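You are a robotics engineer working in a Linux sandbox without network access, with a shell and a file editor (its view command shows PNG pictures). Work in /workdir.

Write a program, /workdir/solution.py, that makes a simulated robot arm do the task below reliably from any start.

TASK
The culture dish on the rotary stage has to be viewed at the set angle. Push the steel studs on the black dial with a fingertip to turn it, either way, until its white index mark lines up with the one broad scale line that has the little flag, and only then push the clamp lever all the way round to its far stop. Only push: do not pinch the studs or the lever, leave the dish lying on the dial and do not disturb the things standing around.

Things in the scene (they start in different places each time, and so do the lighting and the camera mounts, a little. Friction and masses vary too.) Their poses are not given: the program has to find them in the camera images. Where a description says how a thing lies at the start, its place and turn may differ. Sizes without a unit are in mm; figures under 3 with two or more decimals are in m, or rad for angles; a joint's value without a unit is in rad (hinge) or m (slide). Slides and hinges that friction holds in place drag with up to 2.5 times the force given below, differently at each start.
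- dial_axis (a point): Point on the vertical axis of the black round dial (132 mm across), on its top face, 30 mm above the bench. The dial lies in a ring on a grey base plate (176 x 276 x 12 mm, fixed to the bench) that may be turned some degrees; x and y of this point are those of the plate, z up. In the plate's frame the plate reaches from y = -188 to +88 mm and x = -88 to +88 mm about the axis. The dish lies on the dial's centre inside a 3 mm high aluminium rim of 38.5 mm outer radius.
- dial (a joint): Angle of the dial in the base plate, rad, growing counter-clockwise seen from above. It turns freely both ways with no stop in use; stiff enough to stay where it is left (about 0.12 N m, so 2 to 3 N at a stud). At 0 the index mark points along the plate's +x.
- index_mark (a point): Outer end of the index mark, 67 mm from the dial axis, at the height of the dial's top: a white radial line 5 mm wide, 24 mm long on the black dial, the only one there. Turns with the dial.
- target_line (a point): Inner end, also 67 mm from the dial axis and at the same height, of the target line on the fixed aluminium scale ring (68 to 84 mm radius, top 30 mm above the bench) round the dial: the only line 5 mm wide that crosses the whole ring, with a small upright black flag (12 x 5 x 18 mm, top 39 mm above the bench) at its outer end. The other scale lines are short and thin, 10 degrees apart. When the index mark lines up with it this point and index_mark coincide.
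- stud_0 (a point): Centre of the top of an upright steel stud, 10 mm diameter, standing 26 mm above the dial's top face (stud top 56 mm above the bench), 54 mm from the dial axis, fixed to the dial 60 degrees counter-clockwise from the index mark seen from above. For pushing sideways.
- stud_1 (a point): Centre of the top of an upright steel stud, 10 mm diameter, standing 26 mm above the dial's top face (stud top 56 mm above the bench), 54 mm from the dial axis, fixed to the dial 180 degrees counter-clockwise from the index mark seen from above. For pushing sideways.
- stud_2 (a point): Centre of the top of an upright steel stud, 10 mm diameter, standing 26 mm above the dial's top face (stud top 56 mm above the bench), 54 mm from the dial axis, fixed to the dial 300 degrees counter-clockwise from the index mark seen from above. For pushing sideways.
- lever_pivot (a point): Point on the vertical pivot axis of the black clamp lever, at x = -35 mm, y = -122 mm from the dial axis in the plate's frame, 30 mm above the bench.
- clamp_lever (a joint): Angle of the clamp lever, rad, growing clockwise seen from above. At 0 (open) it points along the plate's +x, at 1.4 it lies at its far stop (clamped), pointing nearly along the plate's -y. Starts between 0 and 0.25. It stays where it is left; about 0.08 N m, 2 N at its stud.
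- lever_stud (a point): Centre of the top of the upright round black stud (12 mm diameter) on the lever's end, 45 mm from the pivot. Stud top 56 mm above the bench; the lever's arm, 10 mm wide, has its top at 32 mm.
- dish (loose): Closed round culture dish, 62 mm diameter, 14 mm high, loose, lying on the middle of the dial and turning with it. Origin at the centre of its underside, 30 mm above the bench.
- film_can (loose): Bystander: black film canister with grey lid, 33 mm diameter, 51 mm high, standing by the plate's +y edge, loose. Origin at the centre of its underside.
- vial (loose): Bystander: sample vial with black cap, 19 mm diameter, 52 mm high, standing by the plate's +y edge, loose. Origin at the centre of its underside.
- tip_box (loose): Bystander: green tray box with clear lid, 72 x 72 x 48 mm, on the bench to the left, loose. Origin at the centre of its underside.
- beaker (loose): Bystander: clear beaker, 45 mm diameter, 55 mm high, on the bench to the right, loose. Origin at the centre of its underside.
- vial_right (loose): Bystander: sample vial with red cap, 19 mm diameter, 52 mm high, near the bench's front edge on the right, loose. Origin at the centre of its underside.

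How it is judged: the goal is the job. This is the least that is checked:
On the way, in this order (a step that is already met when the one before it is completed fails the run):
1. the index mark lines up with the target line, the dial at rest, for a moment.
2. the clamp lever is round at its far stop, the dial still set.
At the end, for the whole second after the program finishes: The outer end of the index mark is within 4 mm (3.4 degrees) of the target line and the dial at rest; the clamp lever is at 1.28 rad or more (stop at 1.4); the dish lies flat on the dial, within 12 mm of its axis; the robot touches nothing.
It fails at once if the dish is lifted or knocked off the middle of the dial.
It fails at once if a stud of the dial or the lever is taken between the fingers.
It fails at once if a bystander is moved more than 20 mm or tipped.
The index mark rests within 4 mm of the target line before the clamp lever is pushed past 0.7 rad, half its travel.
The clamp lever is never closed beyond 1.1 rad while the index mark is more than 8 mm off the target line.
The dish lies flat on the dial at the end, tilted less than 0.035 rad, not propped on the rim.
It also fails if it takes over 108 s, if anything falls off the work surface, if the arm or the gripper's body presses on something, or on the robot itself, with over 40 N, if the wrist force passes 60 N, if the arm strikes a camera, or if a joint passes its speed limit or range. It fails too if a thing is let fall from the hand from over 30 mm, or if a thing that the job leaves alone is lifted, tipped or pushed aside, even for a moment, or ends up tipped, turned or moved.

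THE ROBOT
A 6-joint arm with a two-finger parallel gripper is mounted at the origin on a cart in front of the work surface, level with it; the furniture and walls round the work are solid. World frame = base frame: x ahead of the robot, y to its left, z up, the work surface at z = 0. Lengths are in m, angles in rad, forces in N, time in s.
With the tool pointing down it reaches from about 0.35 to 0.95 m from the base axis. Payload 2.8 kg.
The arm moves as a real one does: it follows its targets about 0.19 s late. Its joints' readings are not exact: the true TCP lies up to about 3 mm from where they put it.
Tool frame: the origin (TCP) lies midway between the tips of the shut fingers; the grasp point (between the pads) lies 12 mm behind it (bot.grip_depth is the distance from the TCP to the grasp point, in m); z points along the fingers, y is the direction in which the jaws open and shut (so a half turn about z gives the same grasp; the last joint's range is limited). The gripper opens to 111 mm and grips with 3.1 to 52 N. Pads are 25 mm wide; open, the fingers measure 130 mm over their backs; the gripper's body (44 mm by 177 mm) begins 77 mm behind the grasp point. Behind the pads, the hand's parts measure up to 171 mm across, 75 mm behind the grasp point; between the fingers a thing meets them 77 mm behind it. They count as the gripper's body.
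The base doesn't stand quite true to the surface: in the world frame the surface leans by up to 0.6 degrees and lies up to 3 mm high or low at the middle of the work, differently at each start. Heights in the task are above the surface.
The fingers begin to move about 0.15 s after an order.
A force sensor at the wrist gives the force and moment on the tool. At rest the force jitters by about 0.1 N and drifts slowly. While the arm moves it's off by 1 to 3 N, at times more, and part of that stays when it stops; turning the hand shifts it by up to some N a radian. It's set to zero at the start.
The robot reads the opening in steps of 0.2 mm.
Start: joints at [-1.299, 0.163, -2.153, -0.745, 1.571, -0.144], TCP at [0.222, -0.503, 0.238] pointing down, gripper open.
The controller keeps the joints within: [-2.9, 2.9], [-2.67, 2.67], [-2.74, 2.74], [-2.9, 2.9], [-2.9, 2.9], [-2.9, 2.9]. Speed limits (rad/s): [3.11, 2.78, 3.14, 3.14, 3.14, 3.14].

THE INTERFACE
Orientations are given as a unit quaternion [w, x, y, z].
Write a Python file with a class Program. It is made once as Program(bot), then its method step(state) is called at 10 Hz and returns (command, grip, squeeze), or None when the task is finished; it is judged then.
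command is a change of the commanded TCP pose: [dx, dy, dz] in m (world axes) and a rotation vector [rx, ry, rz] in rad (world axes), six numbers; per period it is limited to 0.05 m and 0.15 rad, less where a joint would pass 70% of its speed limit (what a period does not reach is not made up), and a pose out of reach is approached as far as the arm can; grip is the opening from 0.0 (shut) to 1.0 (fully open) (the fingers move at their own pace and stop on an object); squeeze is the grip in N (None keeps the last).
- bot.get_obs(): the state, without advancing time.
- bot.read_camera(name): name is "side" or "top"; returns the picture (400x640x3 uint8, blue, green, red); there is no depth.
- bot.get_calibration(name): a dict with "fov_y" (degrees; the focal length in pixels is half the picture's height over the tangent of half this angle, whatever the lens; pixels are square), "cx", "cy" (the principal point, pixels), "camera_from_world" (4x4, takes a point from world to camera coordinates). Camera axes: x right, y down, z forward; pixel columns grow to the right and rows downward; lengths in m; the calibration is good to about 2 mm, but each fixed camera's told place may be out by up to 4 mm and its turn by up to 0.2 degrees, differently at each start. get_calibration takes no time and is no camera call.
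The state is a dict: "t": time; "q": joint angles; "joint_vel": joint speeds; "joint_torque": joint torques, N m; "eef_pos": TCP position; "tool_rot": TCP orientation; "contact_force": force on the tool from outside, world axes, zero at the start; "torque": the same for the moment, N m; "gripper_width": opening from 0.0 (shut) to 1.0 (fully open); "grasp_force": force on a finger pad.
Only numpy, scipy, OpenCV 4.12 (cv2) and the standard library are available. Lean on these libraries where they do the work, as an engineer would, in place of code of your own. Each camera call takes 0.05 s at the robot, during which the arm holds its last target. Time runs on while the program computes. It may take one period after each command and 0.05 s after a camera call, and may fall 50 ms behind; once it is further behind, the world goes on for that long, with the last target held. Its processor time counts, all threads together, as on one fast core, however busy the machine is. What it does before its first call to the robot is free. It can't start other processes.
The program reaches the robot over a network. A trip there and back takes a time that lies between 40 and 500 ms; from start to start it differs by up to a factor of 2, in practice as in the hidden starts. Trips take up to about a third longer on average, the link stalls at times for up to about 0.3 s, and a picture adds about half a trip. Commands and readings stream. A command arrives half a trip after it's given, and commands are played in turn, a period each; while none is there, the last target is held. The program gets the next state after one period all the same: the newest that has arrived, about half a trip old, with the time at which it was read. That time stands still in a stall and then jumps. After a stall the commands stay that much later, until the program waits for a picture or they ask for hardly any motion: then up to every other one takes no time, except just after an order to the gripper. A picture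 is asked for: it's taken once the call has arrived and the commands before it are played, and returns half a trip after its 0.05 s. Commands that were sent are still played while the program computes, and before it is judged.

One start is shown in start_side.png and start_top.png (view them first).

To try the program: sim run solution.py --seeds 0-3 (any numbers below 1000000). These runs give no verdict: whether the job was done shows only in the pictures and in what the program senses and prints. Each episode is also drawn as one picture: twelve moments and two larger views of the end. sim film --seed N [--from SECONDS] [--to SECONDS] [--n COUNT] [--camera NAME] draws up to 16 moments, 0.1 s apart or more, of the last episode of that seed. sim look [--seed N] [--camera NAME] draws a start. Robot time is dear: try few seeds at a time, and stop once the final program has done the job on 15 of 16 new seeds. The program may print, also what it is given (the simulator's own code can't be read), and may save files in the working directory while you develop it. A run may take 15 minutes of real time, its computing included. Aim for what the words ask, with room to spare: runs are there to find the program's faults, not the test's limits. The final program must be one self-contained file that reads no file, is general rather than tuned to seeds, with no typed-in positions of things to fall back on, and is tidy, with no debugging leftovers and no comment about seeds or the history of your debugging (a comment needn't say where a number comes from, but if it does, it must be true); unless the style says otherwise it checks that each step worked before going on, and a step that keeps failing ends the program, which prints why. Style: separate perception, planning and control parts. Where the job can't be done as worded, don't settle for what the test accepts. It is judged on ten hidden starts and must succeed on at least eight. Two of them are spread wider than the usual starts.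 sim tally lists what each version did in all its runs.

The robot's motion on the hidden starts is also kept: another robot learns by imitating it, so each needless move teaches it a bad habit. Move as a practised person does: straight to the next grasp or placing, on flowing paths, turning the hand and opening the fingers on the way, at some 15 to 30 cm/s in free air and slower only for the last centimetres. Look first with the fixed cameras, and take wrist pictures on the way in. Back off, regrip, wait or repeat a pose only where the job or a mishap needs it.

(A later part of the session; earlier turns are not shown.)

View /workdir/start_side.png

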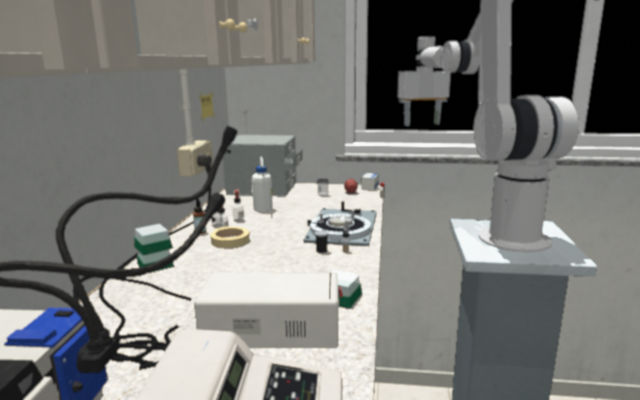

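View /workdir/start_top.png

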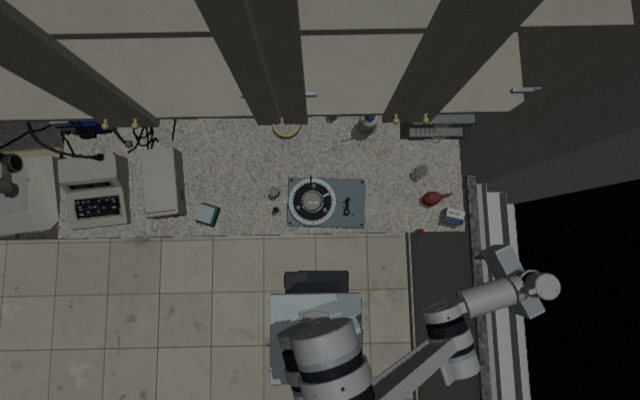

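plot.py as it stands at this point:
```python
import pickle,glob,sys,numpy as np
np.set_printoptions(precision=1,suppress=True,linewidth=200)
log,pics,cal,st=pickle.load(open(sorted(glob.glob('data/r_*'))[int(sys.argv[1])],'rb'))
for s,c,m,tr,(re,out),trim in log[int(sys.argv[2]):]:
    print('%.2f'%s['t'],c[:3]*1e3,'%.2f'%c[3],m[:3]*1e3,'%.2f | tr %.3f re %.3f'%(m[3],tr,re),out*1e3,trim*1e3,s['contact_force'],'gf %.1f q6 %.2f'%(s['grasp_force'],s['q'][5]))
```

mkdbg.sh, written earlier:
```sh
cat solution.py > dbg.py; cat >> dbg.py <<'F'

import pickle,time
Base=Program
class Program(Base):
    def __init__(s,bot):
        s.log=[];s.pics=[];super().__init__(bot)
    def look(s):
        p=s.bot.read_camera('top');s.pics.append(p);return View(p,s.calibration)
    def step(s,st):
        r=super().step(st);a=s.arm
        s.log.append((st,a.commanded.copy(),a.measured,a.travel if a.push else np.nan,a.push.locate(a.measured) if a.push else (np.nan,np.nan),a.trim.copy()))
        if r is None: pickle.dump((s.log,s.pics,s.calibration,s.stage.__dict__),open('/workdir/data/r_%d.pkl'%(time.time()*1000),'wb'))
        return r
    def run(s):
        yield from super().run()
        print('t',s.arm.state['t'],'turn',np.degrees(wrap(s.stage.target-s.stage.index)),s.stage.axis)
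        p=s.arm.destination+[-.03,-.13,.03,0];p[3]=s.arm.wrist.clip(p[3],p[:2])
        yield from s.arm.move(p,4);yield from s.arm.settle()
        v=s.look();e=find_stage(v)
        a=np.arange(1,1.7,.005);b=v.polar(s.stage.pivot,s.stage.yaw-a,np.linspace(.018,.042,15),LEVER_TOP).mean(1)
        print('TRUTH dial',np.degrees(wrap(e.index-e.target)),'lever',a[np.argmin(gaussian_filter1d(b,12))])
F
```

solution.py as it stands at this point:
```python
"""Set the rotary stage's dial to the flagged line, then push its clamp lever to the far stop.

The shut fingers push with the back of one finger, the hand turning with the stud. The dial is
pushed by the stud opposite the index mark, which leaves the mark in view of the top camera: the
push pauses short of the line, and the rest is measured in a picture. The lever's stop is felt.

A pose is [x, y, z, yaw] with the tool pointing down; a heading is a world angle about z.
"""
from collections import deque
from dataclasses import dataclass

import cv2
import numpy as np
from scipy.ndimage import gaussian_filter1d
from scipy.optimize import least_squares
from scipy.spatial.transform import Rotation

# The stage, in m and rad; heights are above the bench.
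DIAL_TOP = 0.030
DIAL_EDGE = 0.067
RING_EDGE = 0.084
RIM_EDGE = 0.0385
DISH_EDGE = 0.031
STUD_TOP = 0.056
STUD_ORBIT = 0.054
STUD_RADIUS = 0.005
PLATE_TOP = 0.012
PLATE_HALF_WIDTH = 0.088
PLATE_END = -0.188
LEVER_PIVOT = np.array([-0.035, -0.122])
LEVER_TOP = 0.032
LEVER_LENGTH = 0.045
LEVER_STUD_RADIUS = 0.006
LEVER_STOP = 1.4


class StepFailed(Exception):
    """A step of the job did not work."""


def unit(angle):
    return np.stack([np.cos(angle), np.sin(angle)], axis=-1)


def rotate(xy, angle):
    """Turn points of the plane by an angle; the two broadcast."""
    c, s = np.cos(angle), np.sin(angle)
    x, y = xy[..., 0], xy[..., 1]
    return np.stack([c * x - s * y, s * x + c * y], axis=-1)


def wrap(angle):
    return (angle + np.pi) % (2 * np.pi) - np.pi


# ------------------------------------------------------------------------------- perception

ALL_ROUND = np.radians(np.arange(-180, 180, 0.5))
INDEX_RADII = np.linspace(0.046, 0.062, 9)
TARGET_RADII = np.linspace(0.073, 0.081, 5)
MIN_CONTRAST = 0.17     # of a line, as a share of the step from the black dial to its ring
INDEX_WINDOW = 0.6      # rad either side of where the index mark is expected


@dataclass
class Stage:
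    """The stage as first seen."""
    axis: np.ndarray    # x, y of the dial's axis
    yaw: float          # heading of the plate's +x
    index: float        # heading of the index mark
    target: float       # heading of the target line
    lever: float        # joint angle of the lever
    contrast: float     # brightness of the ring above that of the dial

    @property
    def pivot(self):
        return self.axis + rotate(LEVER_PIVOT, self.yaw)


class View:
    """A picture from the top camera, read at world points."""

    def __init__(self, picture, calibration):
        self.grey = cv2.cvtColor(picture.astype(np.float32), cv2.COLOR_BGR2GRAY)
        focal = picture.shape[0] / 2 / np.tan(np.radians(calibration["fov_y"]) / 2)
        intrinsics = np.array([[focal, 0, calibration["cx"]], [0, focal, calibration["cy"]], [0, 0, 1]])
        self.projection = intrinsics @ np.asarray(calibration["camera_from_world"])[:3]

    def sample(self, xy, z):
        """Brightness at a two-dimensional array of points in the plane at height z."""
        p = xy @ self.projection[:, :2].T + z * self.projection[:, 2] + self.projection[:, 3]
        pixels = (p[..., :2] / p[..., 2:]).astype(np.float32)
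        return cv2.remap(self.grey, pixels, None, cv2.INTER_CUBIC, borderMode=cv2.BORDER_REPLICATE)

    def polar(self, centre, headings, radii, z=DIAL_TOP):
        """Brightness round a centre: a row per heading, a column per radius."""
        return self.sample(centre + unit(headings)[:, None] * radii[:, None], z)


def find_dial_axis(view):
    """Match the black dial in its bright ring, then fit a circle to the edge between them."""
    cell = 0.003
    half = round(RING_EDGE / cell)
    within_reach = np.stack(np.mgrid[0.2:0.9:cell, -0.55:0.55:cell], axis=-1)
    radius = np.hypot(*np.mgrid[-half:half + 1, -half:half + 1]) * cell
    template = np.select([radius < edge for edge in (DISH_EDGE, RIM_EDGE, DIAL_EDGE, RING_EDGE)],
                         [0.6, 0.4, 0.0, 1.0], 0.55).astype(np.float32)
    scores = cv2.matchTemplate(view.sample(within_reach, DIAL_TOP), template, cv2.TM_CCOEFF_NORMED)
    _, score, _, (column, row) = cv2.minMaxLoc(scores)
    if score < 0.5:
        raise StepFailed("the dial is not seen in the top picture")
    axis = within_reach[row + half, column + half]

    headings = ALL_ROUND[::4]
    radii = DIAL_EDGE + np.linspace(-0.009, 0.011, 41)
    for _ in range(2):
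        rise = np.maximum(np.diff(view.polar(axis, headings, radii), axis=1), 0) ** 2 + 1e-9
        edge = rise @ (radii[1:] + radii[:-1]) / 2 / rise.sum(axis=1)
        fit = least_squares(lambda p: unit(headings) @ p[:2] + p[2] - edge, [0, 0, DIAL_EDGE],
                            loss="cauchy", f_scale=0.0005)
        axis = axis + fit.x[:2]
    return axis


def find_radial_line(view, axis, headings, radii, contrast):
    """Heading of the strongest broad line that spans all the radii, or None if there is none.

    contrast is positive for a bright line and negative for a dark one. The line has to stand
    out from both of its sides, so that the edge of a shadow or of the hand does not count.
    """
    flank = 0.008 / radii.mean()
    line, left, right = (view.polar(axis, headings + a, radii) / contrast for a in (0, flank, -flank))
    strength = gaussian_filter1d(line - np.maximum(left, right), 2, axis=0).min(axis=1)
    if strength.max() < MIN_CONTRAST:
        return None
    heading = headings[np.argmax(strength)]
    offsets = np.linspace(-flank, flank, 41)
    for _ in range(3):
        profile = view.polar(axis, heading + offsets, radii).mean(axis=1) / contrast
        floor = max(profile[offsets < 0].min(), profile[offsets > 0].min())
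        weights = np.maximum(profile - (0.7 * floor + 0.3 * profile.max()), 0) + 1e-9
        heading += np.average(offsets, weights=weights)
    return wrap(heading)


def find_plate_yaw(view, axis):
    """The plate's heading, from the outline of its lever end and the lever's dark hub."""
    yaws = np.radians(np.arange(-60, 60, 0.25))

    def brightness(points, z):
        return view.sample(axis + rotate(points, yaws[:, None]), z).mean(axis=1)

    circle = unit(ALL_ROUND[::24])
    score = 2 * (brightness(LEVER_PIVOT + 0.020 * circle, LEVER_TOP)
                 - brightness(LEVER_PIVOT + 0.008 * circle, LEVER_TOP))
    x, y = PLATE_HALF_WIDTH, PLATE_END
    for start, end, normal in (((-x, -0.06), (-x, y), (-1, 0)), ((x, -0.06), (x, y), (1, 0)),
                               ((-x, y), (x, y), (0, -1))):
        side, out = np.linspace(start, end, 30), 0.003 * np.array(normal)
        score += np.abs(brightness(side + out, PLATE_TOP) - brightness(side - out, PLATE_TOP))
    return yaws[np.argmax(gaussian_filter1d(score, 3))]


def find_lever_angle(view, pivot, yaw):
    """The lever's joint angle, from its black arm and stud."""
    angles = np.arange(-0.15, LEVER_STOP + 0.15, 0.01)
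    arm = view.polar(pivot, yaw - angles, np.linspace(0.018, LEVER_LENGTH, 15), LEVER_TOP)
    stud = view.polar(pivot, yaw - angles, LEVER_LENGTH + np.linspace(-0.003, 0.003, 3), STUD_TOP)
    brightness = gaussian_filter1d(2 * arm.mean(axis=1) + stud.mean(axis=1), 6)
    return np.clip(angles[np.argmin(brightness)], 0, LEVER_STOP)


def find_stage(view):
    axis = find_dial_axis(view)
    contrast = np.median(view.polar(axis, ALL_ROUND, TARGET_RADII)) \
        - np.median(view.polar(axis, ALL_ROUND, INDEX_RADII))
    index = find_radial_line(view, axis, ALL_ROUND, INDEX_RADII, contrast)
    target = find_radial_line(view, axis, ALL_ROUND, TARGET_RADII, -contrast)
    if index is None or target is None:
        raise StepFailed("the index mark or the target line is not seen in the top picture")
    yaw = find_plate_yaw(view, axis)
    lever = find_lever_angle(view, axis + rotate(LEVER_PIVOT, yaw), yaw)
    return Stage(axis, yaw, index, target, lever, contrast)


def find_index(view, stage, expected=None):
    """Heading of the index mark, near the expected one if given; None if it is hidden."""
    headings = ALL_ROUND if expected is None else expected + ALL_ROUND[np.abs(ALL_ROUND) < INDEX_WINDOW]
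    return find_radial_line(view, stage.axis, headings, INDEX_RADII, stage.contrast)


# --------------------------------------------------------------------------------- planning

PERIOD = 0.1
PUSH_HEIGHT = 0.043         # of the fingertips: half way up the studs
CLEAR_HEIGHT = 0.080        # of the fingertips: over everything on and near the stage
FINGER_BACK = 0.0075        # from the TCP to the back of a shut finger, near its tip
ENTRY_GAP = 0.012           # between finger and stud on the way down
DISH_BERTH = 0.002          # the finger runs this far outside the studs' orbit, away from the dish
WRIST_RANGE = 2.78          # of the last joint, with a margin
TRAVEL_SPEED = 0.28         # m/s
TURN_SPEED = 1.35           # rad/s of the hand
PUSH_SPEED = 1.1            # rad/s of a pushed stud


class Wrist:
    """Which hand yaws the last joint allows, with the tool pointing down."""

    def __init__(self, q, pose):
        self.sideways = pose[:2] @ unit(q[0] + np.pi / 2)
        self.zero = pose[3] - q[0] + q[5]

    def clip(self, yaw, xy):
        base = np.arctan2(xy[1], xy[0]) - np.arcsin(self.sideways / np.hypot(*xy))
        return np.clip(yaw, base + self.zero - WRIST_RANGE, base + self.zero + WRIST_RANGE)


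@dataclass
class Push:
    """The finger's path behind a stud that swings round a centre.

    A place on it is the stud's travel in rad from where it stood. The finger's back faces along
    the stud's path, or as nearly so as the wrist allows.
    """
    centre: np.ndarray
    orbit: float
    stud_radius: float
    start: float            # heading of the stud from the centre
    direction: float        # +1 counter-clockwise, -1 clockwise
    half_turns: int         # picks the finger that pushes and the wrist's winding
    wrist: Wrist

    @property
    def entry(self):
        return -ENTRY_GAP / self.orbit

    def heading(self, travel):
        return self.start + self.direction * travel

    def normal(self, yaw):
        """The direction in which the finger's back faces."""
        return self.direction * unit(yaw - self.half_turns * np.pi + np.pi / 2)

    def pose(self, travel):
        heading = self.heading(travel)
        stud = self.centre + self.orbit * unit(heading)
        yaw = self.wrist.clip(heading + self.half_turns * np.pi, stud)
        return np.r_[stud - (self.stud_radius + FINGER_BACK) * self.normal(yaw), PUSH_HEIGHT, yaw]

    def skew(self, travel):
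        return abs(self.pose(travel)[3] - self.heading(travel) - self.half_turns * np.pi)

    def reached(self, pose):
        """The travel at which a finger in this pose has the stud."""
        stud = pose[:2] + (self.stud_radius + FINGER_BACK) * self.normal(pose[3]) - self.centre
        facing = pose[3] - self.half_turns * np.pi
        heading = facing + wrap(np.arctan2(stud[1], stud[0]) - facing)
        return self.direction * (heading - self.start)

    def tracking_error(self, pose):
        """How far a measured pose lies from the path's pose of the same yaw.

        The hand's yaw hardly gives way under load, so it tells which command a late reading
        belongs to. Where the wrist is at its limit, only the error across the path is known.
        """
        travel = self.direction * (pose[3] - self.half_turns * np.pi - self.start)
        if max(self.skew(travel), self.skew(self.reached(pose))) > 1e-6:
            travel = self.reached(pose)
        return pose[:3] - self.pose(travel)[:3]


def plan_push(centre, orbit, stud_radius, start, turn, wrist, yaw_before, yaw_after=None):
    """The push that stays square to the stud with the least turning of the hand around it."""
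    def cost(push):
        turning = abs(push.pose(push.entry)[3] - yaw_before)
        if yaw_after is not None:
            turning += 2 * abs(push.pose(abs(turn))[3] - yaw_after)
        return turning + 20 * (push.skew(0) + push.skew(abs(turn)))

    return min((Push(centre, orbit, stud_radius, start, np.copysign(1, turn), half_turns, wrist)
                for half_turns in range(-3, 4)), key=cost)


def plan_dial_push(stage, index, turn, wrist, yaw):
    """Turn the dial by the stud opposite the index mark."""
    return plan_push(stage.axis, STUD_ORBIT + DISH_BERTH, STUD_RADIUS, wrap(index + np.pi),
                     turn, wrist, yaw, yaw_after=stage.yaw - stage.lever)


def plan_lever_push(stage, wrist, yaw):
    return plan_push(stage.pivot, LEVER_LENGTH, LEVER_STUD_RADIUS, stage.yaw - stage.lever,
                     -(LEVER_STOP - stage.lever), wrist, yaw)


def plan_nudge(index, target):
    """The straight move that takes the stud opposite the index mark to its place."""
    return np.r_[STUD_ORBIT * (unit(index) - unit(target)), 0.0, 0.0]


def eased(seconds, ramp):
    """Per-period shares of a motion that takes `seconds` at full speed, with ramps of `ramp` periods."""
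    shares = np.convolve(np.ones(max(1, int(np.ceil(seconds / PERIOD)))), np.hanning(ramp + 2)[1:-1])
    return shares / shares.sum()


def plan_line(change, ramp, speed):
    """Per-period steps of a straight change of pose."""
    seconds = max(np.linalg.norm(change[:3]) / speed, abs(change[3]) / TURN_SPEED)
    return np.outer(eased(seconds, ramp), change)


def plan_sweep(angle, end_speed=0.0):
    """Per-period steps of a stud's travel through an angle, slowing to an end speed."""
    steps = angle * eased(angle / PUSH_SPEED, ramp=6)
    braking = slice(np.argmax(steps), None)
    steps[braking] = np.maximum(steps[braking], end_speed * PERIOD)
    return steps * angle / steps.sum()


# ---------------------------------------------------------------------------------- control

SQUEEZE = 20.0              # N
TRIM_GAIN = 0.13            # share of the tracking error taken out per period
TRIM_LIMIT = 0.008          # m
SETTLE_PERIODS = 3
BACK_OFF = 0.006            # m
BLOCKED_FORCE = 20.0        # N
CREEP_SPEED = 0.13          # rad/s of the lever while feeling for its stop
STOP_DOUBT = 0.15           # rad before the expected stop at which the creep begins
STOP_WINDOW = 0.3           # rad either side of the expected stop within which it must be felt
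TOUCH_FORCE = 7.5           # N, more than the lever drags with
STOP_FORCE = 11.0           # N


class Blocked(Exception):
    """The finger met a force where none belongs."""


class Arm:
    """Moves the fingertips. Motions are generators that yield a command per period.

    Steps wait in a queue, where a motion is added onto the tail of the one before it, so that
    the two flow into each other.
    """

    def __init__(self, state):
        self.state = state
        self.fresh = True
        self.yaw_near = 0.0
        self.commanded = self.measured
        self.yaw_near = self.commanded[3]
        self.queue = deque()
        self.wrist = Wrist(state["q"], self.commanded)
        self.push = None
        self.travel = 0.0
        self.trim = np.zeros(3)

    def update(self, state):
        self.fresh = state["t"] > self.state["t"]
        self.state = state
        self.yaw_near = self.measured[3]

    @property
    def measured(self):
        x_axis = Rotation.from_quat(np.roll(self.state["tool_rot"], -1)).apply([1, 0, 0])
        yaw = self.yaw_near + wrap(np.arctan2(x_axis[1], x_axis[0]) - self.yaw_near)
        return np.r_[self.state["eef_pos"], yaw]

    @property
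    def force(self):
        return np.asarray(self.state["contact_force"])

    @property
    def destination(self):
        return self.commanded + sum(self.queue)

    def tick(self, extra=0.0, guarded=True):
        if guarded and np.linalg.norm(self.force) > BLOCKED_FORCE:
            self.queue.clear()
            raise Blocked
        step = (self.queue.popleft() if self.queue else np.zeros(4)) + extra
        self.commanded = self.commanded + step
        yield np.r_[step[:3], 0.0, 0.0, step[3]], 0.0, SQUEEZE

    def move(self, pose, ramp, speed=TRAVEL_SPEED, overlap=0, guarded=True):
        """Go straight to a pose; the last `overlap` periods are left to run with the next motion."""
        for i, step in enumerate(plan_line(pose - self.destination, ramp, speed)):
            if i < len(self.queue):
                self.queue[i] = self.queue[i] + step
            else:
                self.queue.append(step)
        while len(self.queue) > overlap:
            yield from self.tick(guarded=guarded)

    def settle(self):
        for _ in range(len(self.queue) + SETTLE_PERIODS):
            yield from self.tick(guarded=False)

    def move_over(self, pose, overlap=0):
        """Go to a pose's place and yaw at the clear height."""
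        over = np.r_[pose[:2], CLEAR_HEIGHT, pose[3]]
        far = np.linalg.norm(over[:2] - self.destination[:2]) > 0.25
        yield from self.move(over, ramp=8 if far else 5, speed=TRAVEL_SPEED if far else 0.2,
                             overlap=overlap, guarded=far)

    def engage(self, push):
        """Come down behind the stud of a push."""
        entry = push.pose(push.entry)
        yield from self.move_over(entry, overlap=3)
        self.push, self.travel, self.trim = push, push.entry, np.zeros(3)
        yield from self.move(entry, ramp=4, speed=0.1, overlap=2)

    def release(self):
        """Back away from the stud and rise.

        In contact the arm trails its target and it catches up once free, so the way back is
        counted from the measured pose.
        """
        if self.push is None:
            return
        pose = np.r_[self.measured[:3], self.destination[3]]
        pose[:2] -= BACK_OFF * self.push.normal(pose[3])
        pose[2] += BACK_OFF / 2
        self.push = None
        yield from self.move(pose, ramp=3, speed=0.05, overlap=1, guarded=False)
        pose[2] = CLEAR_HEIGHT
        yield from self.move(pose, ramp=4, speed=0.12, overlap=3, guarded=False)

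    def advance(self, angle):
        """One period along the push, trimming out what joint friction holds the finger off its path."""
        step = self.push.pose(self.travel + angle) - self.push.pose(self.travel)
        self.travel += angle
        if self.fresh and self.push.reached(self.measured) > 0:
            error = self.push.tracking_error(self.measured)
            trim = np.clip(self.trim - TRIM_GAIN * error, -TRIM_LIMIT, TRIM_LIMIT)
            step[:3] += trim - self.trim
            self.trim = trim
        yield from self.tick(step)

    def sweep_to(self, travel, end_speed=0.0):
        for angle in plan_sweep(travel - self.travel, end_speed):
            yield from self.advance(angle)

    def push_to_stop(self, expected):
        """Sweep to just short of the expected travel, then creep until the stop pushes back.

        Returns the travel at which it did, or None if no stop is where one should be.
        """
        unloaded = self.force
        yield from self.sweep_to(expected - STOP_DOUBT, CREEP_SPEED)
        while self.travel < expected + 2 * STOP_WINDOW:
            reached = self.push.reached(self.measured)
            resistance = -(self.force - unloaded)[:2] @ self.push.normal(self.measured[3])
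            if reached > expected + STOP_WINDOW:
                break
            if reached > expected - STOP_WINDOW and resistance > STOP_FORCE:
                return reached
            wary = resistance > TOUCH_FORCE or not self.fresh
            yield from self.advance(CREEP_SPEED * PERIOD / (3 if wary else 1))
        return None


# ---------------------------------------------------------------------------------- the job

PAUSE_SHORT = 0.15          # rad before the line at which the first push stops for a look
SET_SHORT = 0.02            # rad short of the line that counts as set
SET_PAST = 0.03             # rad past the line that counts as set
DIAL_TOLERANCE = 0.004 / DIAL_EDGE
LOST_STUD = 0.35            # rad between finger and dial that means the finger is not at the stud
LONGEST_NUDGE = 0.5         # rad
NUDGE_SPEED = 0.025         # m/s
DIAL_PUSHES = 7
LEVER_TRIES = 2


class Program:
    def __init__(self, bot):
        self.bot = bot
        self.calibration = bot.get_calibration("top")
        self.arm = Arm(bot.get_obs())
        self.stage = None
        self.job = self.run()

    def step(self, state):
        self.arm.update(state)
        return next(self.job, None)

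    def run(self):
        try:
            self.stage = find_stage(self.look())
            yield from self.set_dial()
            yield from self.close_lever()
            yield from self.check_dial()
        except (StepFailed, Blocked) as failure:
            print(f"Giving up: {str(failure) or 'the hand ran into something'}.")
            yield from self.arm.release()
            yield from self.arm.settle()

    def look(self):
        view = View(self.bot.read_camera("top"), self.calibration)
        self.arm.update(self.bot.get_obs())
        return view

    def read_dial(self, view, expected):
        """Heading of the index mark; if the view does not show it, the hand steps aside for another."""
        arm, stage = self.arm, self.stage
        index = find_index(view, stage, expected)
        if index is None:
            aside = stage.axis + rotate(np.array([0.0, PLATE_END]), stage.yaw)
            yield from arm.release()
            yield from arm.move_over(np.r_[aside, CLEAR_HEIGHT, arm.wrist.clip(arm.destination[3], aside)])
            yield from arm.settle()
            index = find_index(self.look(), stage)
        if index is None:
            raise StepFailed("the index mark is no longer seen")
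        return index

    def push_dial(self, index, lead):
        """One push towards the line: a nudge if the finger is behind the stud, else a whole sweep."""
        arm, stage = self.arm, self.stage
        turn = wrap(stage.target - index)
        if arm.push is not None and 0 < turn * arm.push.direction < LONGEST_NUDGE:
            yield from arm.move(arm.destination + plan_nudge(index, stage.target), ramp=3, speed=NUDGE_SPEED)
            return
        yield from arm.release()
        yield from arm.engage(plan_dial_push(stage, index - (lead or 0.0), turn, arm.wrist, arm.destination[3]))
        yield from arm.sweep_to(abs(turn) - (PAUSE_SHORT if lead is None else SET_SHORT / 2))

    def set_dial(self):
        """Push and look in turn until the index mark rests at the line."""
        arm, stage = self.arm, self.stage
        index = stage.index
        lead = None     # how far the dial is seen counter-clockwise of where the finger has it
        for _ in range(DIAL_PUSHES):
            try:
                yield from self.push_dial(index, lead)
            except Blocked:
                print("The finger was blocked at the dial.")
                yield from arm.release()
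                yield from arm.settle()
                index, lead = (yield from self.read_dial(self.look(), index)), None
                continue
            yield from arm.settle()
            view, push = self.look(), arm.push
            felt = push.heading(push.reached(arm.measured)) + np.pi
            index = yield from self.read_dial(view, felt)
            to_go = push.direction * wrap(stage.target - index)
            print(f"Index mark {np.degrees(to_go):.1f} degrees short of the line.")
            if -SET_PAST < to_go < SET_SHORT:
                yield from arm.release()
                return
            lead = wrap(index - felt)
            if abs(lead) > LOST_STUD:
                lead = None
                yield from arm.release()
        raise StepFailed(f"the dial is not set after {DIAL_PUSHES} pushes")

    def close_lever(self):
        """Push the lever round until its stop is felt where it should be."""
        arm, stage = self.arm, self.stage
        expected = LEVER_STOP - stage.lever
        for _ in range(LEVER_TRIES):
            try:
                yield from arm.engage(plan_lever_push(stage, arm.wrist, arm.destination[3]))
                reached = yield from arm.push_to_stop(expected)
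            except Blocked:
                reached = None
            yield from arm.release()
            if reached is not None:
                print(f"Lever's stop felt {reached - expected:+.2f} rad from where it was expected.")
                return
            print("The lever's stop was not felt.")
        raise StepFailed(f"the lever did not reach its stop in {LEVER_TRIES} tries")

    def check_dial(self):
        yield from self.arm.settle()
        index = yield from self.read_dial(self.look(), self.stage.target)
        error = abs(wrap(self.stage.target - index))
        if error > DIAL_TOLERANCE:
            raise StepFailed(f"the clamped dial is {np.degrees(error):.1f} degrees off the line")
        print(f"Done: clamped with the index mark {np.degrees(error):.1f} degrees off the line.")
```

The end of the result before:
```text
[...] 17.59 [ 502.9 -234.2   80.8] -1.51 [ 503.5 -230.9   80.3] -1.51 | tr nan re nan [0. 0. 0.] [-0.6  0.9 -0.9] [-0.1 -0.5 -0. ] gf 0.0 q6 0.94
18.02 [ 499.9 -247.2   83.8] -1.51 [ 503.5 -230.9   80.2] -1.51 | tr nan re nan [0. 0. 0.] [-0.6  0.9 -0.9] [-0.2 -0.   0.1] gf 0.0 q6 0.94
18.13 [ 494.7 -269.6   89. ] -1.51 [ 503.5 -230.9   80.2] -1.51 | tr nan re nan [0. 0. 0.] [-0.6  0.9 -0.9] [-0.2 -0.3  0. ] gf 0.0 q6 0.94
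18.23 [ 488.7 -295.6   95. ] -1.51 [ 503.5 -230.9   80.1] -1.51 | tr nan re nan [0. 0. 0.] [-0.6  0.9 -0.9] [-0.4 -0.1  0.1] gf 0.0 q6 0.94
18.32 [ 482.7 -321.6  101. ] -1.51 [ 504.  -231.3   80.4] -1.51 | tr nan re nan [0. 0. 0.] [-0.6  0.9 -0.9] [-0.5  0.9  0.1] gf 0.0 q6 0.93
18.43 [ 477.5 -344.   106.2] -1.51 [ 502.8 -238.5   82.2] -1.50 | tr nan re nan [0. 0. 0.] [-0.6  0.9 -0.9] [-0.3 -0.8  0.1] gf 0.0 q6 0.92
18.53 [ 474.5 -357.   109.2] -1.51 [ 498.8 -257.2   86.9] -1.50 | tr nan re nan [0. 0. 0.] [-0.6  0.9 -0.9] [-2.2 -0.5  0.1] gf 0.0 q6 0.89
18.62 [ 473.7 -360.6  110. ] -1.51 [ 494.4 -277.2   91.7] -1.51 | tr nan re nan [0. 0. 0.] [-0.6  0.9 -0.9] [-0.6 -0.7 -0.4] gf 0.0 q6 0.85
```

```bash
cd /workdir; python - <<'E'
s=open('solution.py').read()
def rep(a,b):
    global s
    assert s.count(a)==1,a
    s=s.replace(a,b)
def between(a,b,new):
    global s
    i=s.index(a);j=s.index(b,i);s=s[:i]+new+s[j:]
between('    def tracking_error','def plan_push(','''    def lag(self, pose):
        """How much travel joint friction holds a measured pose behind its command.

        The hand's yaw hardly gives way, so it tells which command a late reading belongs to.
        """
        return self.direction * (pose[3] - self.half_turns * np.pi - self.start) - self.reached(pose)


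''')
between('def plan_sweep','# ----------------------------------------------------------------------------------','''def plan_sweep(angle):
    """Per-period steps of a stud's travel through an angle."""
    return angle * eased(angle / PUSH_SPEED, ramp=6)


''')
between('TRIM_GAIN','SETTLE_PERIODS','')
rep("        self.trim = np.zeros(3)\n","")
rep("self.push, self.travel, self.trim = push, push.entry, np.zeros(3)","self.push, self.travel = push, push.entry")
rep("        pose[2] += BACK_OFF / 2\n","")
rep("yield from self.move(pose, ramp=3, speed=0.05, overlap=1, guarded=False)","yield from self.move(pose, ramp=2, speed=TRAVEL_SPEED, guarded=False)")
rep("BACK_OFF = 0.006 ","BACK_OFF = 0.008 ")
rep("PUSH_HEIGHT = 0.043         # of the fingertips: half way","PUSH_HEIGHT = 0.041         # of the fingertips: about half way")
rep("FINGER_BACK = 0.0075 ","FINGER_BACK = 0.0065 ")
rep("ENTRY_GAP = 0.012","ENTRY_GAP = 0.013")
rep("CREEP_SPEED = 0.13          # rad/s of the lever while feeling for its stop\n","""LEVER_ACCELERATION = 2.0    # rad/s^2
LEVER_BRAKING = 4.0         # rad/s of speed per rad left before the creep
CREEP_SPEED = 0.12          # rad/s of the lever while feeling for its stop
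MOST_LAG = 0.12             # rad of the lever's travel
""")
between('    def advance(','# ---------------------------------------------------------------------------------- the job','''    def advance(self, angle):
        """One period along the push."""
        step = self.push.pose(self.travel + angle) - self.push.pose(self.travel)
        self.travel += angle
        yield from self.tick(step)

    def sweep_to(self, travel):
        for angle in plan_sweep(travel - self.travel):
            yield from self.advance(angle)

    def push_to_stop(self, expected):
        """Sweep to just short of the expected travel, then creep until the stop pushes back.

        Returns the travel at which it did, or None if no stop is where one should be.
        """
        push, speed = self.push, 0.0
        unloaded = self.force
        while self.travel < expected + 2 * STOP_WINDOW:
            pose = self.measured
            reached = push.reached(pose)
            if reached > expected + STOP_WINDOW:
                break
            if reached < push.entry / 2:
                unloaded = (unloaded + self.force) / 2
            resistance = -(self.force - unloaded)[:2] @ push.normal(pose[3])
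            near = reached > expected - STOP_WINDOW
            if near and resistance > STOP_FORCE:
                return reached
            to_go = expected - STOP_DOUBT - self.travel + np.clip(push.lag(pose), 0, MOST_LAG)
            speed = min(speed + LEVER_ACCELERATION * PERIOD, PUSH_SPEED, CREEP_SPEED + LEVER_BRAKING * max(to_go, 0))
            if near and (resistance > TOUCH_FORCE or not self.fresh):
                speed = CREEP_SPEED / 3
            yield from self.advance(speed * PERIOD)
        return None


''')
open('solution.py','w').write(s)
E
sed -i 's/a.push.tracking_error(a.measured))/np.array([a.push.lag(a.measured)]))/; s/np.zeros(3)),a.trim.copy()/np.zeros(1)),np.zeros(0)/' mkdbg.sh
sh mkdbg.sh; for s in 9 0 7 10; do sim run dbg.py --seeds $s | grep -v -e drawn -e '1 run' -e printed; done; python plot.py -4 58 | head -125
```

```text
seed 9: ran (19.97 s)
  peaks (forces smoothed over 0.04 s; joint_speed as a share of its limit): {'wrist_N': 23.59, 'joint_speed': 0.42}
    Index mark 9.9 degrees short of the line.
    Index mark 0.3 degrees short of the line.
    Lever's stop felt +0.09 rad from where it was expected.
    Done: clamped with the index mark 0.0 degrees off the line.
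    t 17.1417 turn -153.80559241793804 [ 0.49610237 -0.06090431]
    TRUTH dial -0.007785670267466942 lever 1.374999999999992
seed 0: ran (17.06 s)
  peaks (forces smoothed over 0.04 s; joint_speed as a share of its limit): {'wrist_N': 25.43, 'joint_speed': 0.37}
    Index mark 5.8 degrees short of the line.
    Index mark -0.6 degrees short of the line.
    Lever's stop felt +0.09 rad from where it was expected.
    Done: clamped with the index mark 0.6 degrees off the line.
    t 14.325 turn -82.51832391066509 [0.50501291 0.0052952 ]
    TRUTH dial -0.6358975434403064 lever 1.4299999999999908
seed 7: ran (17.5 s)
  peaks (forces smoothed over 0.04 s; joint_speed as a share of its limit): {'wrist_N': 39.64, 'joint_speed': 0.35}
    Index mark 7.2 degrees short of the line.
    Index mark -1.4 degrees short of the line.
    Lever's stop felt +0.05 rad from where it was expected.
    Done: clamped with the index mark 1.4 degrees off the line.
    t 14.65 turn -49.07847458890728 [0.51283654 0.10077961]
    TRUTH dial -1.324638929173644 lever 1.419999999999991
seed 10: ran (23.57 s)
  peaks (forces smoothed over 0.04 s; joint_speed as a share of its limit): {'wrist_N': 24.3, 'joint_speed': 0.37}
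    Index mark 14.5 degrees short of the line.
    Index mark -3.0 degrees short of the line.
    Index mark 1.4 degrees short of the line.
    Index mark -2.9 degrees short of the line.
    Index mark 0.2 degrees short of the line.
    Lever's stop felt +0.01 rad from where it was expected.
    Done: clamped with the index mark 2.1 degrees off the line.
    t 20.7917 turn 109.35920460680823 [ 0.50360183 -0.07918094]
    TRUTH dial 2.0109752321003316 lever 1.3899999999999917
6.03 [ 462.8 -107.4   41. ] -2.39 [ 493.2 -115.3   40.4] -1.91 | tr 2.451 re 1.892 [70.8] [] [ 4.6 -3.4 -0.1] gf 1.9 q6 1.52
6.12 [ 460.4 -105.5   41. ] -2.45 [ 487.2 -114.2   40.3] -2.01 | tr 2.504 re 2.007 [62.5] [] [ 2.6 -4.8  0.3] gf 1.8 q6 1.62
6.22 [ 459.3 -104.7   41. ] -2.47 [ 481.3 -112.4   40.3] -2.12 | tr 2.529 re 2.122 [53.2] [] [ 1.8 -3.8  0.8] gf 1.8 q6 1.73
6.33 [ 459.1 -104.5   41. ] -2.48 [ 475.8 -110.2   40.1] -2.22 | tr 2.534 re 2.235 [43.1] [] [ 0.5 -3.8  0.8] gf 1.7 q6 1.83
6.42 [ 459.1 -104.5   41. ] -2.48 [ 471.  -108.3   40.1] -2.31 | tr 2.534 re 2.331 [39.2] [] [ 0.3 -3.3  1.1] gf 1.6 q6 1.92
6.53 [ 459.1 -104.5   41. ] -2.48 [ 467.4 -106.7   40.2] -2.39 | tr 2.534 re 2.401 [40.9] [] [ 3.6 -0.4 -0.6] gf 1.3 q6 2.00
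6.62 [ 459.1 -104.5   41. ] -2.48 [ 465.2 -105.8   40.3] -2.43 | tr 2.534 re 2.443 [45.5] [] [ 2.2  0.  -0.9] gf 1.1 q6 2.04
6.72 [ 458.7 -104.    41. ] -2.48 [ 460.  -103.6   41.3] -2.47 | tr 2.534 re 2.536 [-5.6] [] [ 2.9 -1.3  0.8] gf 1.2 q6 2.07
7.17 [ 457.7 -102.5   41. ] -2.48 [ 459.8 -103.6   41.5] -2.47 | tr 2.534 re 2.539 [-8.] [] [ 2.2 -1.2 -1.7] gf 1.1 q6 2.08
7.26 [ 456.4 -100.6   41. ] -2.48 [ 459.4 -104.    41.4] -2.48 | tr 2.534 re 2.537 [-4.8] [] [ 0.1 -0.6 -0.5] gf 0.2 q6 2.08
7.36 [455.1 -98.7  41. ] -2.48 [ 459.  -104.4   41.4] -2.48 | tr 2.534 re 2.536 [-2.] [] [-0.2 -0.7 -0.3] gf 0.0 q6 2.08
7.45 [454.1 -97.2  41. ] -2.48 [ 458.9 -104.4   41.6] -2.48 | tr 2.534 re 2.536 [-1.7] [] [-0.1 -0.4 -0.1] gf 0.1 q6 2.09
7.56 [453.8 -96.7  41. ] -2.48 [ 458.5 -104.3   41.8] -2.48 | tr 2.534 re 2.544 [-8.1] [] [ 2.1 -1.3 -1.4] gf 1.2 q6 2.09
7.66 [453.8 -96.7  41. ] -2.48 [ 457.4 -103.8   42. ] -2.48 | tr 2.534 re 2.562 [-24.1] [] [ 2.5 -1.4 -0.1] gf 1.2 q6 2.09
7.75 [453.8 -96.7  41. ] -2.48 [ 456.1 -103.3   42. ] -2.48 | tr 2.534 re 2.583 [-42.8] [] [ 2.7 -0.9 -0.1] gf 1.2 q6 2.09
7.87 [453.8 -96.7  41. ] -2.48 [ 454.6 -101.5   42. ] -2.48 | tr 2.534 re 2.622 [-81.5] [] [ 0.4 -3.2 -0.7] gf 1.3 q6 2.09
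7.97 [ 456.4 -100.3   41.6] -2.48 [454.1 -97.6  42.1] -2.48 | tr nan re nan [0.] [] [-0.1 -3.6 -0.1] gf 1.3 q6 2.09
8.40 [ 459.  -103.9   42.1] -2.48 [454.1 -97.4  42.1] -2.48 | tr nan re nan [0.] [] [-0.5 -3.4 -0.7] gf 1.2 q6 2.10
8.50 [ 459.  -103.9   43.4] -2.48 [454.1 -97.4  42.1] -2.48 | tr nan re nan [0.] [] [-0.7 -3.4 -0.4] gf 1.2 q6 2.10
8.60 [ 459.  -103.9   48.2] -2.48 [454.1 -97.4  42.1] -2.48 | tr nan re nan [0.] [] [-0.6 -3.6 -0.4] gf 1.2 q6 2.10
8.70 [ 459.  -103.9   56.3] -2.48 [454.1 -97.3  42.1] -2.48 | tr nan re nan [0.] [] [-0.9 -3.5 -0.4] gf 1.2 q6 2.10
8.80 [ 459.  -103.9   65.8] -2.48 [455.  -97.7  41. ] -2.47 | tr nan re nan [0.] [] [-0.6  0.3 -0.3] gf 0.0 q6 2.09
8.91 [ 459.2 -104.1   74. ] -2.47 [456.9 -99.7  41.7] -2.47 | tr nan re nan [0.] [] [ 0.9 -0.1 -0.3] gf 0.0 q6 2.09
9.00 [ 460.1 -105.    78.7] -2.42 [ 457.5 -101.4   44.6] -2.47 | tr nan re nan [0.] [] [-0.2 -0.  -0.9] gf 0.0 q6 2.09
9.10 [ 462.  -106.9   80. ] -2.34 [ 457.9 -102.6   50.9] -2.48 | tr nan re nan [0.] [] [-1.3 -0.7 -1.3] gf 0.0 q6 2.09
9.20 [ 464.5 -109.4   80. ] -2.22 [ 458.8 -103.5   60.1] -2.48 | tr nan re nan [0.] [] [-0.6 -0.3 -0.5] gf 0.0 q6 2.09
9.30 [ 467.2 -112.2   80. ] -2.09 [ 459.4 -103.9   69.5] -2.47 | tr nan re nan [0.] [] [-0.8 -0.  -1.1] gf 0.0 q6 2.08
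9.39 [ 469.9 -115.    80. ] -1.95 [ 460.6 -104.8   76.4] -2.44 | tr nan re nan [0.] [] [-0.3  0.1 -0.5] gf 0.0 q6 2.05
9.50 [ 472.6 -117.7   80. ] -1.82 [ 462.2 -106.2   81. ] -2.38 | tr nan re nan [0.] [] [-1.5 -1.1 -0.7] gf 0.0 q6 1.98
9.61 [ 475.4 -120.5   80. ] -1.69 [ 464.  -108.3   82.1] -2.27 | tr nan re nan [0.] [] [-2.2  0.3  0.3] gf 0.0 q6 1.88
9.71 [ 478.1 -123.3   80. ] -1.56 [ 466.3 -110.7   82.3] -2.16 | tr nan re nan [0.] [] [ 0.2 -0.8 -0.2] gf 0.0 q6 1.76
9.80 [ 480.8 -126.1   80. ] -1.43 [ 468.9 -113.3   83. ] -2.04 | tr nan re nan [0.] [] [ 0.2 -1.4  0.4] gf 0.0 q6 1.64
9.89 [ 483.5 -128.8   80. ] -1.30 [ 471.6 -115.9   83.8] -1.92 | tr nan re nan [0.] [] [ 0.4 -0.9  0.5] gf 0.0 q6 1.52
10.00 [ 486.3 -131.6   80. ] -1.17 [ 475.  -119.1   84.8] -1.78 | tr nan re nan [0.] [] [-0.8  0.6 -0.6] gf 0.0 q6 1.37
10.10 [ 489.  -134.4   80. ] -1.04 [ 478.  -122.    85.8] -1.65 | tr nan re nan [0.] [] [-1.3 -0.9  0.1] gf 0.0 q6 1.24
10.20 [ 491.7 -137.2   80. ] -0.91 [ 481.1 -124.9   86.6] -1.52 | tr nan re nan [0.] [] [-0.1  0.2  0.2] gf 0.0 q6 1.11
10.30 [ 494.4 -140.    80. ] -0.78 [ 483.7 -127.7   86.5] -1.39 | tr nan re nan [0.] [] [ 1.3 -0.8 -0.9] gf 0.0 q6 0.97
10.39 [ 497.2 -142.7   80. ] -0.65 [ 486.2 -130.2   86.4] -1.27 | tr nan re nan [0.] [] [ 1.3  0.2 -0.8] gf 0.0 q6 0.85
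10.50 [ 499.9 -145.5   80. ] -0.51 [ 489.1 -133.2   86.4] -1.13 | tr nan re nan [0.] [] [-0.9 -0.2 -0.7] gf 0.0 q6 0.71
10.60 [ 502.6 -148.3   80. ] -0.38 [ 491.9 -136.    86.4] -1.00 | tr nan re nan [0.] [] [-0.2  0.2 -0.7] gf 0.0 q6 0.57
10.70 [ 505.3 -151.1   80. ] -0.25 [ 494.6 -138.8   86.5] -0.87 | tr nan re nan [0.] [] [-0.8  0.1 -2. ] gf 0.0 q6 0.44
10.80 [ 508.1 -153.8   80. ] -0.12 [ 497.3 -141.5   86.6] -0.74 | tr nan re nan [0.] [] [-0.3 -0.1 -1.1] gf 0.0 q6 0.31
10.89 [ 510.8 -156.6   80. ] 0.01 [ 499.8 -144.1   86.6] -0.62 | tr nan re nan [0.] [] [ 1.3 -1.   0.1] gf 0.0 q6 0.18
11.00 [ 513.3 -159.2   80. ] 0.13 [ 502.8 -147.1   86.6] -0.47 | tr nan re nan [0.] [] [ 0.6 -0.1 -0.5] gf 0.0 q6 0.04
11.11 [ 515.1 -161.    78.7] 0.22 [ 505.7 -150.1   86.6] -0.33 | tr -0.289 re -0.783 [1097.4] [] [-0.2  1.9  1.7] gf 0.0 q6 -0.11
11.21 [ 516.  -161.9   73.8] 0.26 [ 508.4 -152.9   86.7] -0.20 | tr -0.289 re -0.637 [820.9] [] [ 0.2 -0.3 -1.5] gf 0.0 q6 -0.24
11.31 [ 516.2 -162.2   65.4] 0.27 [ 511.2 -155.6   86.7] -0.07 | tr -0.289 re -0.508 [562.1] [] [-0.2 -0.4 -0.5] gf 0.0 q6 -0.37
11.41 [ 516.2 -162.2   55.6] 0.27 [ 513.7 -158.3   86.7] 0.05 | tr -0.289 re -0.404 [337.2] [] [ 0.4 -0.2 -0.3] gf 0.0 q6 -0.50
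11.51 [ 516.2 -162.2   47.2] 0.27 [ 516.  -160.5   86.2] 0.15 | tr -0.289 re -0.329 [162.8] [] [-0.  -1.5  0.7] gf 0.0 q6 -0.60
11.61 [ 516.7 -163.    42.3] 0.25 [ 516.4 -161.5   82.1] 0.21 | tr -0.269 re -0.304 [72.2] [] [-1.5 -1.9  0.3] gf 0.0 q6 -0.66
11.71 [ 517.6 -164.6   41. ] 0.21 [ 516.7 -162.    75.6] 0.25 | tr -0.229 re -0.291 [24.2] [] [-1.1 -0.1 -1.1] gf 0.0 q6 -0.70
11.80 [ 518.8 -167.1   41. ] 0.15 [ 517.3 -162.5   67.3] 0.26 | tr -0.169 re -0.275 [-4.7] [] [-0.4  1.7  0.3] gf 0.0 q6 -0.71
11.91 [ 520.2 -170.6   41. ] 0.07 [ 516.3 -162.3   54.6] 0.27 | tr -0.089 re -0.286 [1.5] [] [-0.7 -0.2  0.6] gf 0.0 q6 -0.72
12.01 [ 521.6 -175.1   41. ] -0.03 [ 515.6 -162.4   45.6] 0.26 | tr 0.011 re -0.287 [12.7] [] [ 0.1 -0.7  0.7] gf 0.0 q6 -0.71
12.11 [ 522.5 -180.1   41. ] -0.14 [ 516.2 -163.7   41.8] 0.23 | tr 0.121 re -0.255 [10.7] [] [-0.8  1.4 -1.4] gf 0.0 q6 -0.68
12.21 [ 522.9 -185.2   41. ] -0.25 [ 517.8 -166.    41.5] 0.18 | tr 0.231 re -0.198 [1.] [] [-0.9 -0.9 -0.8] gf 0.0 q6 -0.64
12.30 [ 522.8 -190.4   41. ] -0.36 [ 519.9 -169.    42.4] 0.12 | tr 0.341 re -0.124 [-10.9] [] [-0.   0.1  0.6] gf 0.0 q6 -0.58
12.38 [ 522.  -195.4   41. ] -0.47 [ 522.  -172.6   43.5] 0.05 | tr 0.451 re -0.043 [-22.7] [] [ 0.6  1.7 -0.5] gf 0.0 q6 -0.51
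12.49 [ 520.7 -200.4   41. ] -0.58 [ 524.  -177.8   44.2] -0.06 | tr 0.561 re 0.067 [-26.8] [] [-0.2  0.5 -0.5] gf 0.0 q6 -0.41
12.61 [ 518.9 -205.2   41. ] -0.69 [ 524.9 -183.3   44.2] -0.18 | tr 0.671 re 0.181 [-17.6] [] [ 1.5  3.5 -1. ] gf 1.2 q6 -0.30
12.70 [ 516.6 -209.8   41. ] -0.80 [ 525.2 -187.9   44.2] -0.28 | tr 0.781 re 0.273 [-12.7] [] [ 2.7  2.4 -0.5] gf 1.3 q6 -0.21
12.80 [ 513.7 -214.1   41. ] -0.91 [ 525.1 -192.6   44.3] -0.38 | tr 0.891 re 0.368 [-2.5] [] [ 2.2  1.9 -1.3] gf 1.4 q6 -0.11
12.90 [ 510.7 -217.7   41. ] -1.01 [ 524.4 -197.7   44.4] -0.49 | tr 0.992 re 0.470 [3.8] [] [2.5 1.  0.3] gf 1.4 q6 -0.01
13.00 [ 508.7 -219.8   41. ] -1.07 [ 523.1 -202.6   44.5] -0.60 | tr 1.055 re 0.573 [9.7] [] [4.1 1.6 0.4] gf 1.4 q6 0.09
13.10 [ 507.3 -221.1   41. ] -1.11 [ 521.3 -207.5   44.5] -0.71 | tr 1.096 re 0.677 [16.2] [] [2.6 1.6 0.6] gf 1.5 q6 0.19
13.20 [ 506.3 -222.    41. ] -1.14 [ 519.3 -212.3   44.5] -0.82 | tr 1.123 re 0.777 [25.] [] [ 1.3 -0.9  1.5] gf 1.4 q6 0.29
13.30 [ 505.6 -222.6   41. ] -1.16 [ 517.4 -216.9   44.5] -0.92 | tr 1.145 re 0.868 [37.6] [] [0.4 1.4 1.2] gf 0.9 q6 0.38
13.39 [ 504.9 -223.1   41. ] -1.18 [ 515.9 -220.3   44.5] -1.00 | tr 1.163 re 0.933 [50.1] [] [-0.1  1.5 -0.1] gf 0.9 q6 0.46
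13.51 [ 504.4 -223.5   41. ] -1.19 [ 513.7 -222.9   44. ] -1.07 | tr 1.176 re 0.997 [56.6] [] [2.9 0.1 1.4] gf 1.4 q6 0.52
13.60 [ 504.  -223.8   41. ] -1.21 [ 512.2 -224.1   43.5] -1.11 | tr 1.188 re 1.034 [56.9] [] [3.3 0.2 1.5] gf 1.4 q6 0.55
13.70 [ 503.5 -224.2   41. ] -1.22 [ 510.7 -224.8   43.2] -1.14 | tr 1.200 re 1.066 [55.4] [] [ 3.9 -0.5  1.1] gf 1.5 q6 0.58
13.80 [ 503.  -224.5   41. ] -1.23 [ 508.  -224.3   41.9] -1.16 | tr 1.212 re 1.112 [33.5] [] [ 3.4 -0.6  1.1] gf 1.4 q6 0.60
13.91 [ 502.6 -224.8   41. ] -1.24 [ 506.  -224.    41.1] -1.18 | tr 1.224 re 1.149 [15.8] [] [ 2.9 -1.2  1.4] gf 1.3 q6 0.62
14.00 [ 502.1 -225.1   41. ] -1.25 [ 504.9 -224.    40.7] -1.20 | tr 1.236 re 1.170 [7.5] [] [ 2.8 -0.9  1.4] gf 1.3 q6 0.63
14.11 [ 501.6 -225.4   41. ] -1.27 [ 503.9 -224.1   40.3] -1.21 | tr 1.248 re 1.191 [1.1] [] [ 2.9 -0.3  1.5] gf 1.3 q6 0.65
14.20 [ 501.2 -225.7   41. ] -1.28 [ 503.2 -224.3   40.1] -1.22 | tr 1.260 re 1.207 [-3.5] [] [ 2.8 -1.1  1.4] gf 1.3 q6 0.66
14.30 [ 500.7 -226.    41. ] -1.29 [ 502.7 -224.6   40.1] -1.23 | tr 1.272 re 1.221 [-5.8] [] [ 2.8 -1.1 -0.6] gf 1.3 q6 0.67
14.40 [ 500.2 -226.3   41. ] -1.30 [ 502.1 -224.8   40.5] -1.25 | tr 1.284 re 1.235 [-7.8] [] [ 3.1 -0.7 -2. ] gf 1.1 q6 0.68
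14.51 [ 499.7 -226.6   41. ] -1.31 [ 501.5 -225.1   40.8] -1.26 | tr 1.296 re 1.248 [-7.8] [] [ 2.7 -0.2 -2.6] gf 1.0 q6 0.69
14.61 [ 499.3 -226.9   41. ] -1.33 [ 501.4 -225.5   41.2] -1.27 | tr 1.308 re 1.255 [-2.5] [] [ 2.2  0.8 -1.7] gf 0.9 q6 0.70
14.71 [ 498.8 -227.2   41. ] -1.34 [ 501.  -225.8   41.3] -1.28 | tr 1.320 re 1.265 [-0.5] [] [ 2.1  0.7 -1.7] gf 0.9 q6 0.71
14.80 [ 498.3 -227.4   41. ] -1.35 [ 500.7 -226.2   41.4] -1.29 | tr 1.332 re 1.274 [1.6] [] [ 1.5  0.9 -1.8] gf 0.9 q6 0.72
14.91 [ 497.8 -227.7   41. ] -1.36 [ 500.2 -226.6   41.5] -1.31 | tr 1.344 re 1.287 [1.5] [] [ 1.9  1.2 -1.4] gf 0.9 q6 0.74
15.01 [ 497.3 -228.    41. ] -1.37 [ 499.7 -226.9   41.5] -1.32 | tr 1.356 re 1.298 [2.2] [] [ 2.2  1.4 -1.7] gf 0.9 q6 0.75
15.09 [ 496.8 -228.2   41. ] -1.39 [ 499.4 -227.2   41.6] -1.33 | tr 1.368 re 1.308 [2.7] [] [ 1.9  1.3 -2.6] gf 0.9 q6 0.76
15.21 [ 496.3 -228.4   41. ] -1.40 [ 498.7 -227.6   41.6] -1.34 | tr 1.380 re 1.325 [-0.1] [] [ 1.8  0.6 -1.6] gf 0.9 q6 0.77
15.30 [ 495.8 -228.7   41. ] -1.41 [ 498.3 -227.9   41.6] -1.35 | tr 1.392 re 1.334 [1.] [] [ 2.3  0.4 -2.2] gf 1.0 q6 0.78
15.40 [ 495.3 -228.9   41. ] -1.42 [ 497.9 -228.1   41.7] -1.37 | tr 1.404 re 1.344 [3.7] [] [ 4.6  1.3 -3.7] gf 2.4 q6 0.79
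15.50 [ 495.1 -229.    41. ] -1.43 [ 497.7 -228.3   41.7] -1.38 | tr 1.408 re 1.348 [10.5] [] [ 8.1  2.1 -5.7] gf 4.2 q6 0.80
15.61 [ 500.3 -228.1   41.4] -1.43 [ 497.5 -228.4   41.8] -1.39 | tr nan re nan [0.] [] [12.2  2.9 -7.5] gf 6.1 q6 0.81
15.70 [ 505.4 -227.3   41.8] -1.43 [ 497.3 -228.5   41.9] -1.40 | tr nan re nan [0.] [] [15.6  3.4 -9.9] gf 7.7 q6 0.82
15.79 [ 505.4 -227.3   43.1] -1.43 [ 497.3 -228.6   42. ] -1.41 | tr nan re nan [0.] [] [ 18.4   3.1 -11.5] gf 8.9 q6 0.83
15.90 [ 505.4 -227.3   47.9] -1.43 [ 497.2 -228.6   42.1] -1.42 | tr nan re nan [0.] [] [ 19.9   2.6 -12.8] gf 9.5 q6 0.84
15.99 [ 505.4 -227.3   56.1] -1.43 [ 497.3 -228.6   42.1] -1.43 | tr nan re nan [0.] [] [ 20.2   2.2 -12.7] gf 9.7 q6 0.85
16.11 [ 505.4 -227.3   65.7] -1.43 [ 498.5 -229.9   42.4] -1.43 | tr nan re nan [0.] [] [ 0.7  1.7 -0.7] gf 0.5 q6 0.86
16.21 [ 505.4 -227.3   73.9] -1.43 [ 499.6 -230.9   42.4] -1.43 | tr nan re nan [0.] [] [-0.5 -0.6 -0.8] gf 0.0 q6 0.86
16.30 [ 505.4 -227.3   78.7] -1.43 [ 501.2 -230.2   44.5] -1.43 | tr nan re nan [0.] [] [-0.5  0.2 -0.6] gf 0.0 q6 0.86
16.38 [ 505.4 -227.3   80. ] -1.43 [ 502.6 -229.3   49.1] -1.43 | tr nan re nan [0.] [] [ 0.9  0.9 -0.3] gf 0.0 q6 0.86
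16.51 [ 505.4 -227.3   80. ] -1.43 [ 504.3 -228.7   60.2] -1.43 | tr nan re nan [0.] [] [-0.5 -0.1 -0.4] gf 0.0 q6 0.86
16.61 [ 505.4 -227.3   80. ] -1.43 [ 505.4 -228.7   69.9] -1.43 | tr nan re nan [0.] [] [ 0.3  0.3 -0.5] gf 0.0 q6 0.86
16.70 [ 505.4 -227.3   80. ] -1.43 [ 506.  -228.7   76.7] -1.43 | tr nan re nan [0.] [] [ 0.2  0.  -0.6] gf 0.0 q6 0.86
16.81 [ 504.6 -230.9   80.8] -1.43 [ 505.1 -227.6   79.9] -1.43 | tr nan re nan [0.] [] [-0.  -0.4 -0.2] gf 0.0 q6 0.86
17.24 [ 501.6 -243.9   83.8] -1.43 [ 505.1 -227.6   79.9] -1.43 | tr nan re nan [0.] [] [ 0.1 -0.5 -0.4] gf 0.0 q6 0.86
17.33 [ 496.4 -266.3   89. ] -1.43 [ 505.1 -227.6   79.9] -1.43 | tr nan re nan [0.] [] [-0.1 -0.3 -0.3] gf 0.0 q6 0.86
17.44 [ 490.4 -292.3   95. ] -1.43 [ 505.1 -227.4   79.8] -1.43 | tr nan re nan [0.] [] [-0.4 -0.3 -0.3] gf 0.0 q6 0.86
17.55 [ 484.4 -318.3  101. ] -1.43 [ 506.  -228.3   81.1] -1.42 | tr nan re nan [0.] [] [ 0.3 -0.2  0. ] gf 0.0 q6 0.86
17.63 [ 479.3 -340.7  106.2] -1.43 [ 505.1 -234.2   82.7] -1.42 | tr nan re nan [0.] [] [ 0.6  0.4 -1.2] gf 0.0 q6 0.84
17.74 [ 476.3 -353.7  109.2] -1.43 [ 501.  -252.5   86.9] -1.42 | tr nan re nan [0.] [] [ 0.1 -0.3 -0.5] gf 0.0 q6 0.81
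17.84 [ 475.4 -357.3  110. ] -1.43 [ 496.  -275.1   92.2] -1.42 | tr nan re nan [0.] [] [ 0.5 -0.  -1.3] gf 0.0 q6 0.78
17.94 [ 475.4 -357.3  110. ] -1.43 [ 490.6 -299.8   98.1] -1.42 | tr nan re nan [0.] [] [ 0.1 -0.5  0.5] gf 0.0 q6 0.74
18.05 [ 475.4 -357.3  110. ] -1.43 [ 484.8 -325.2  104.2] -1.43 | tr nan re nan [0.] [] [ 1.  -1.7 -0.2] gf 0.0 q6 0.70
18.15 [ 475.4 -357.3  110. ] -1.43 [ 480.3 -342.7  108.2] -1.43 | tr nan re nan [0.] [] [-2.4 -1.  -0. ] gf 0.0 q6 0.67
18.24 [ 475.4 -357.3  110. ] -1.43 [ 475.9 -357.   110.5] -1.43 | tr nan re nan [0.] [] [-0.3 -1.   0.8] gf 0.0 q6 0.66
```

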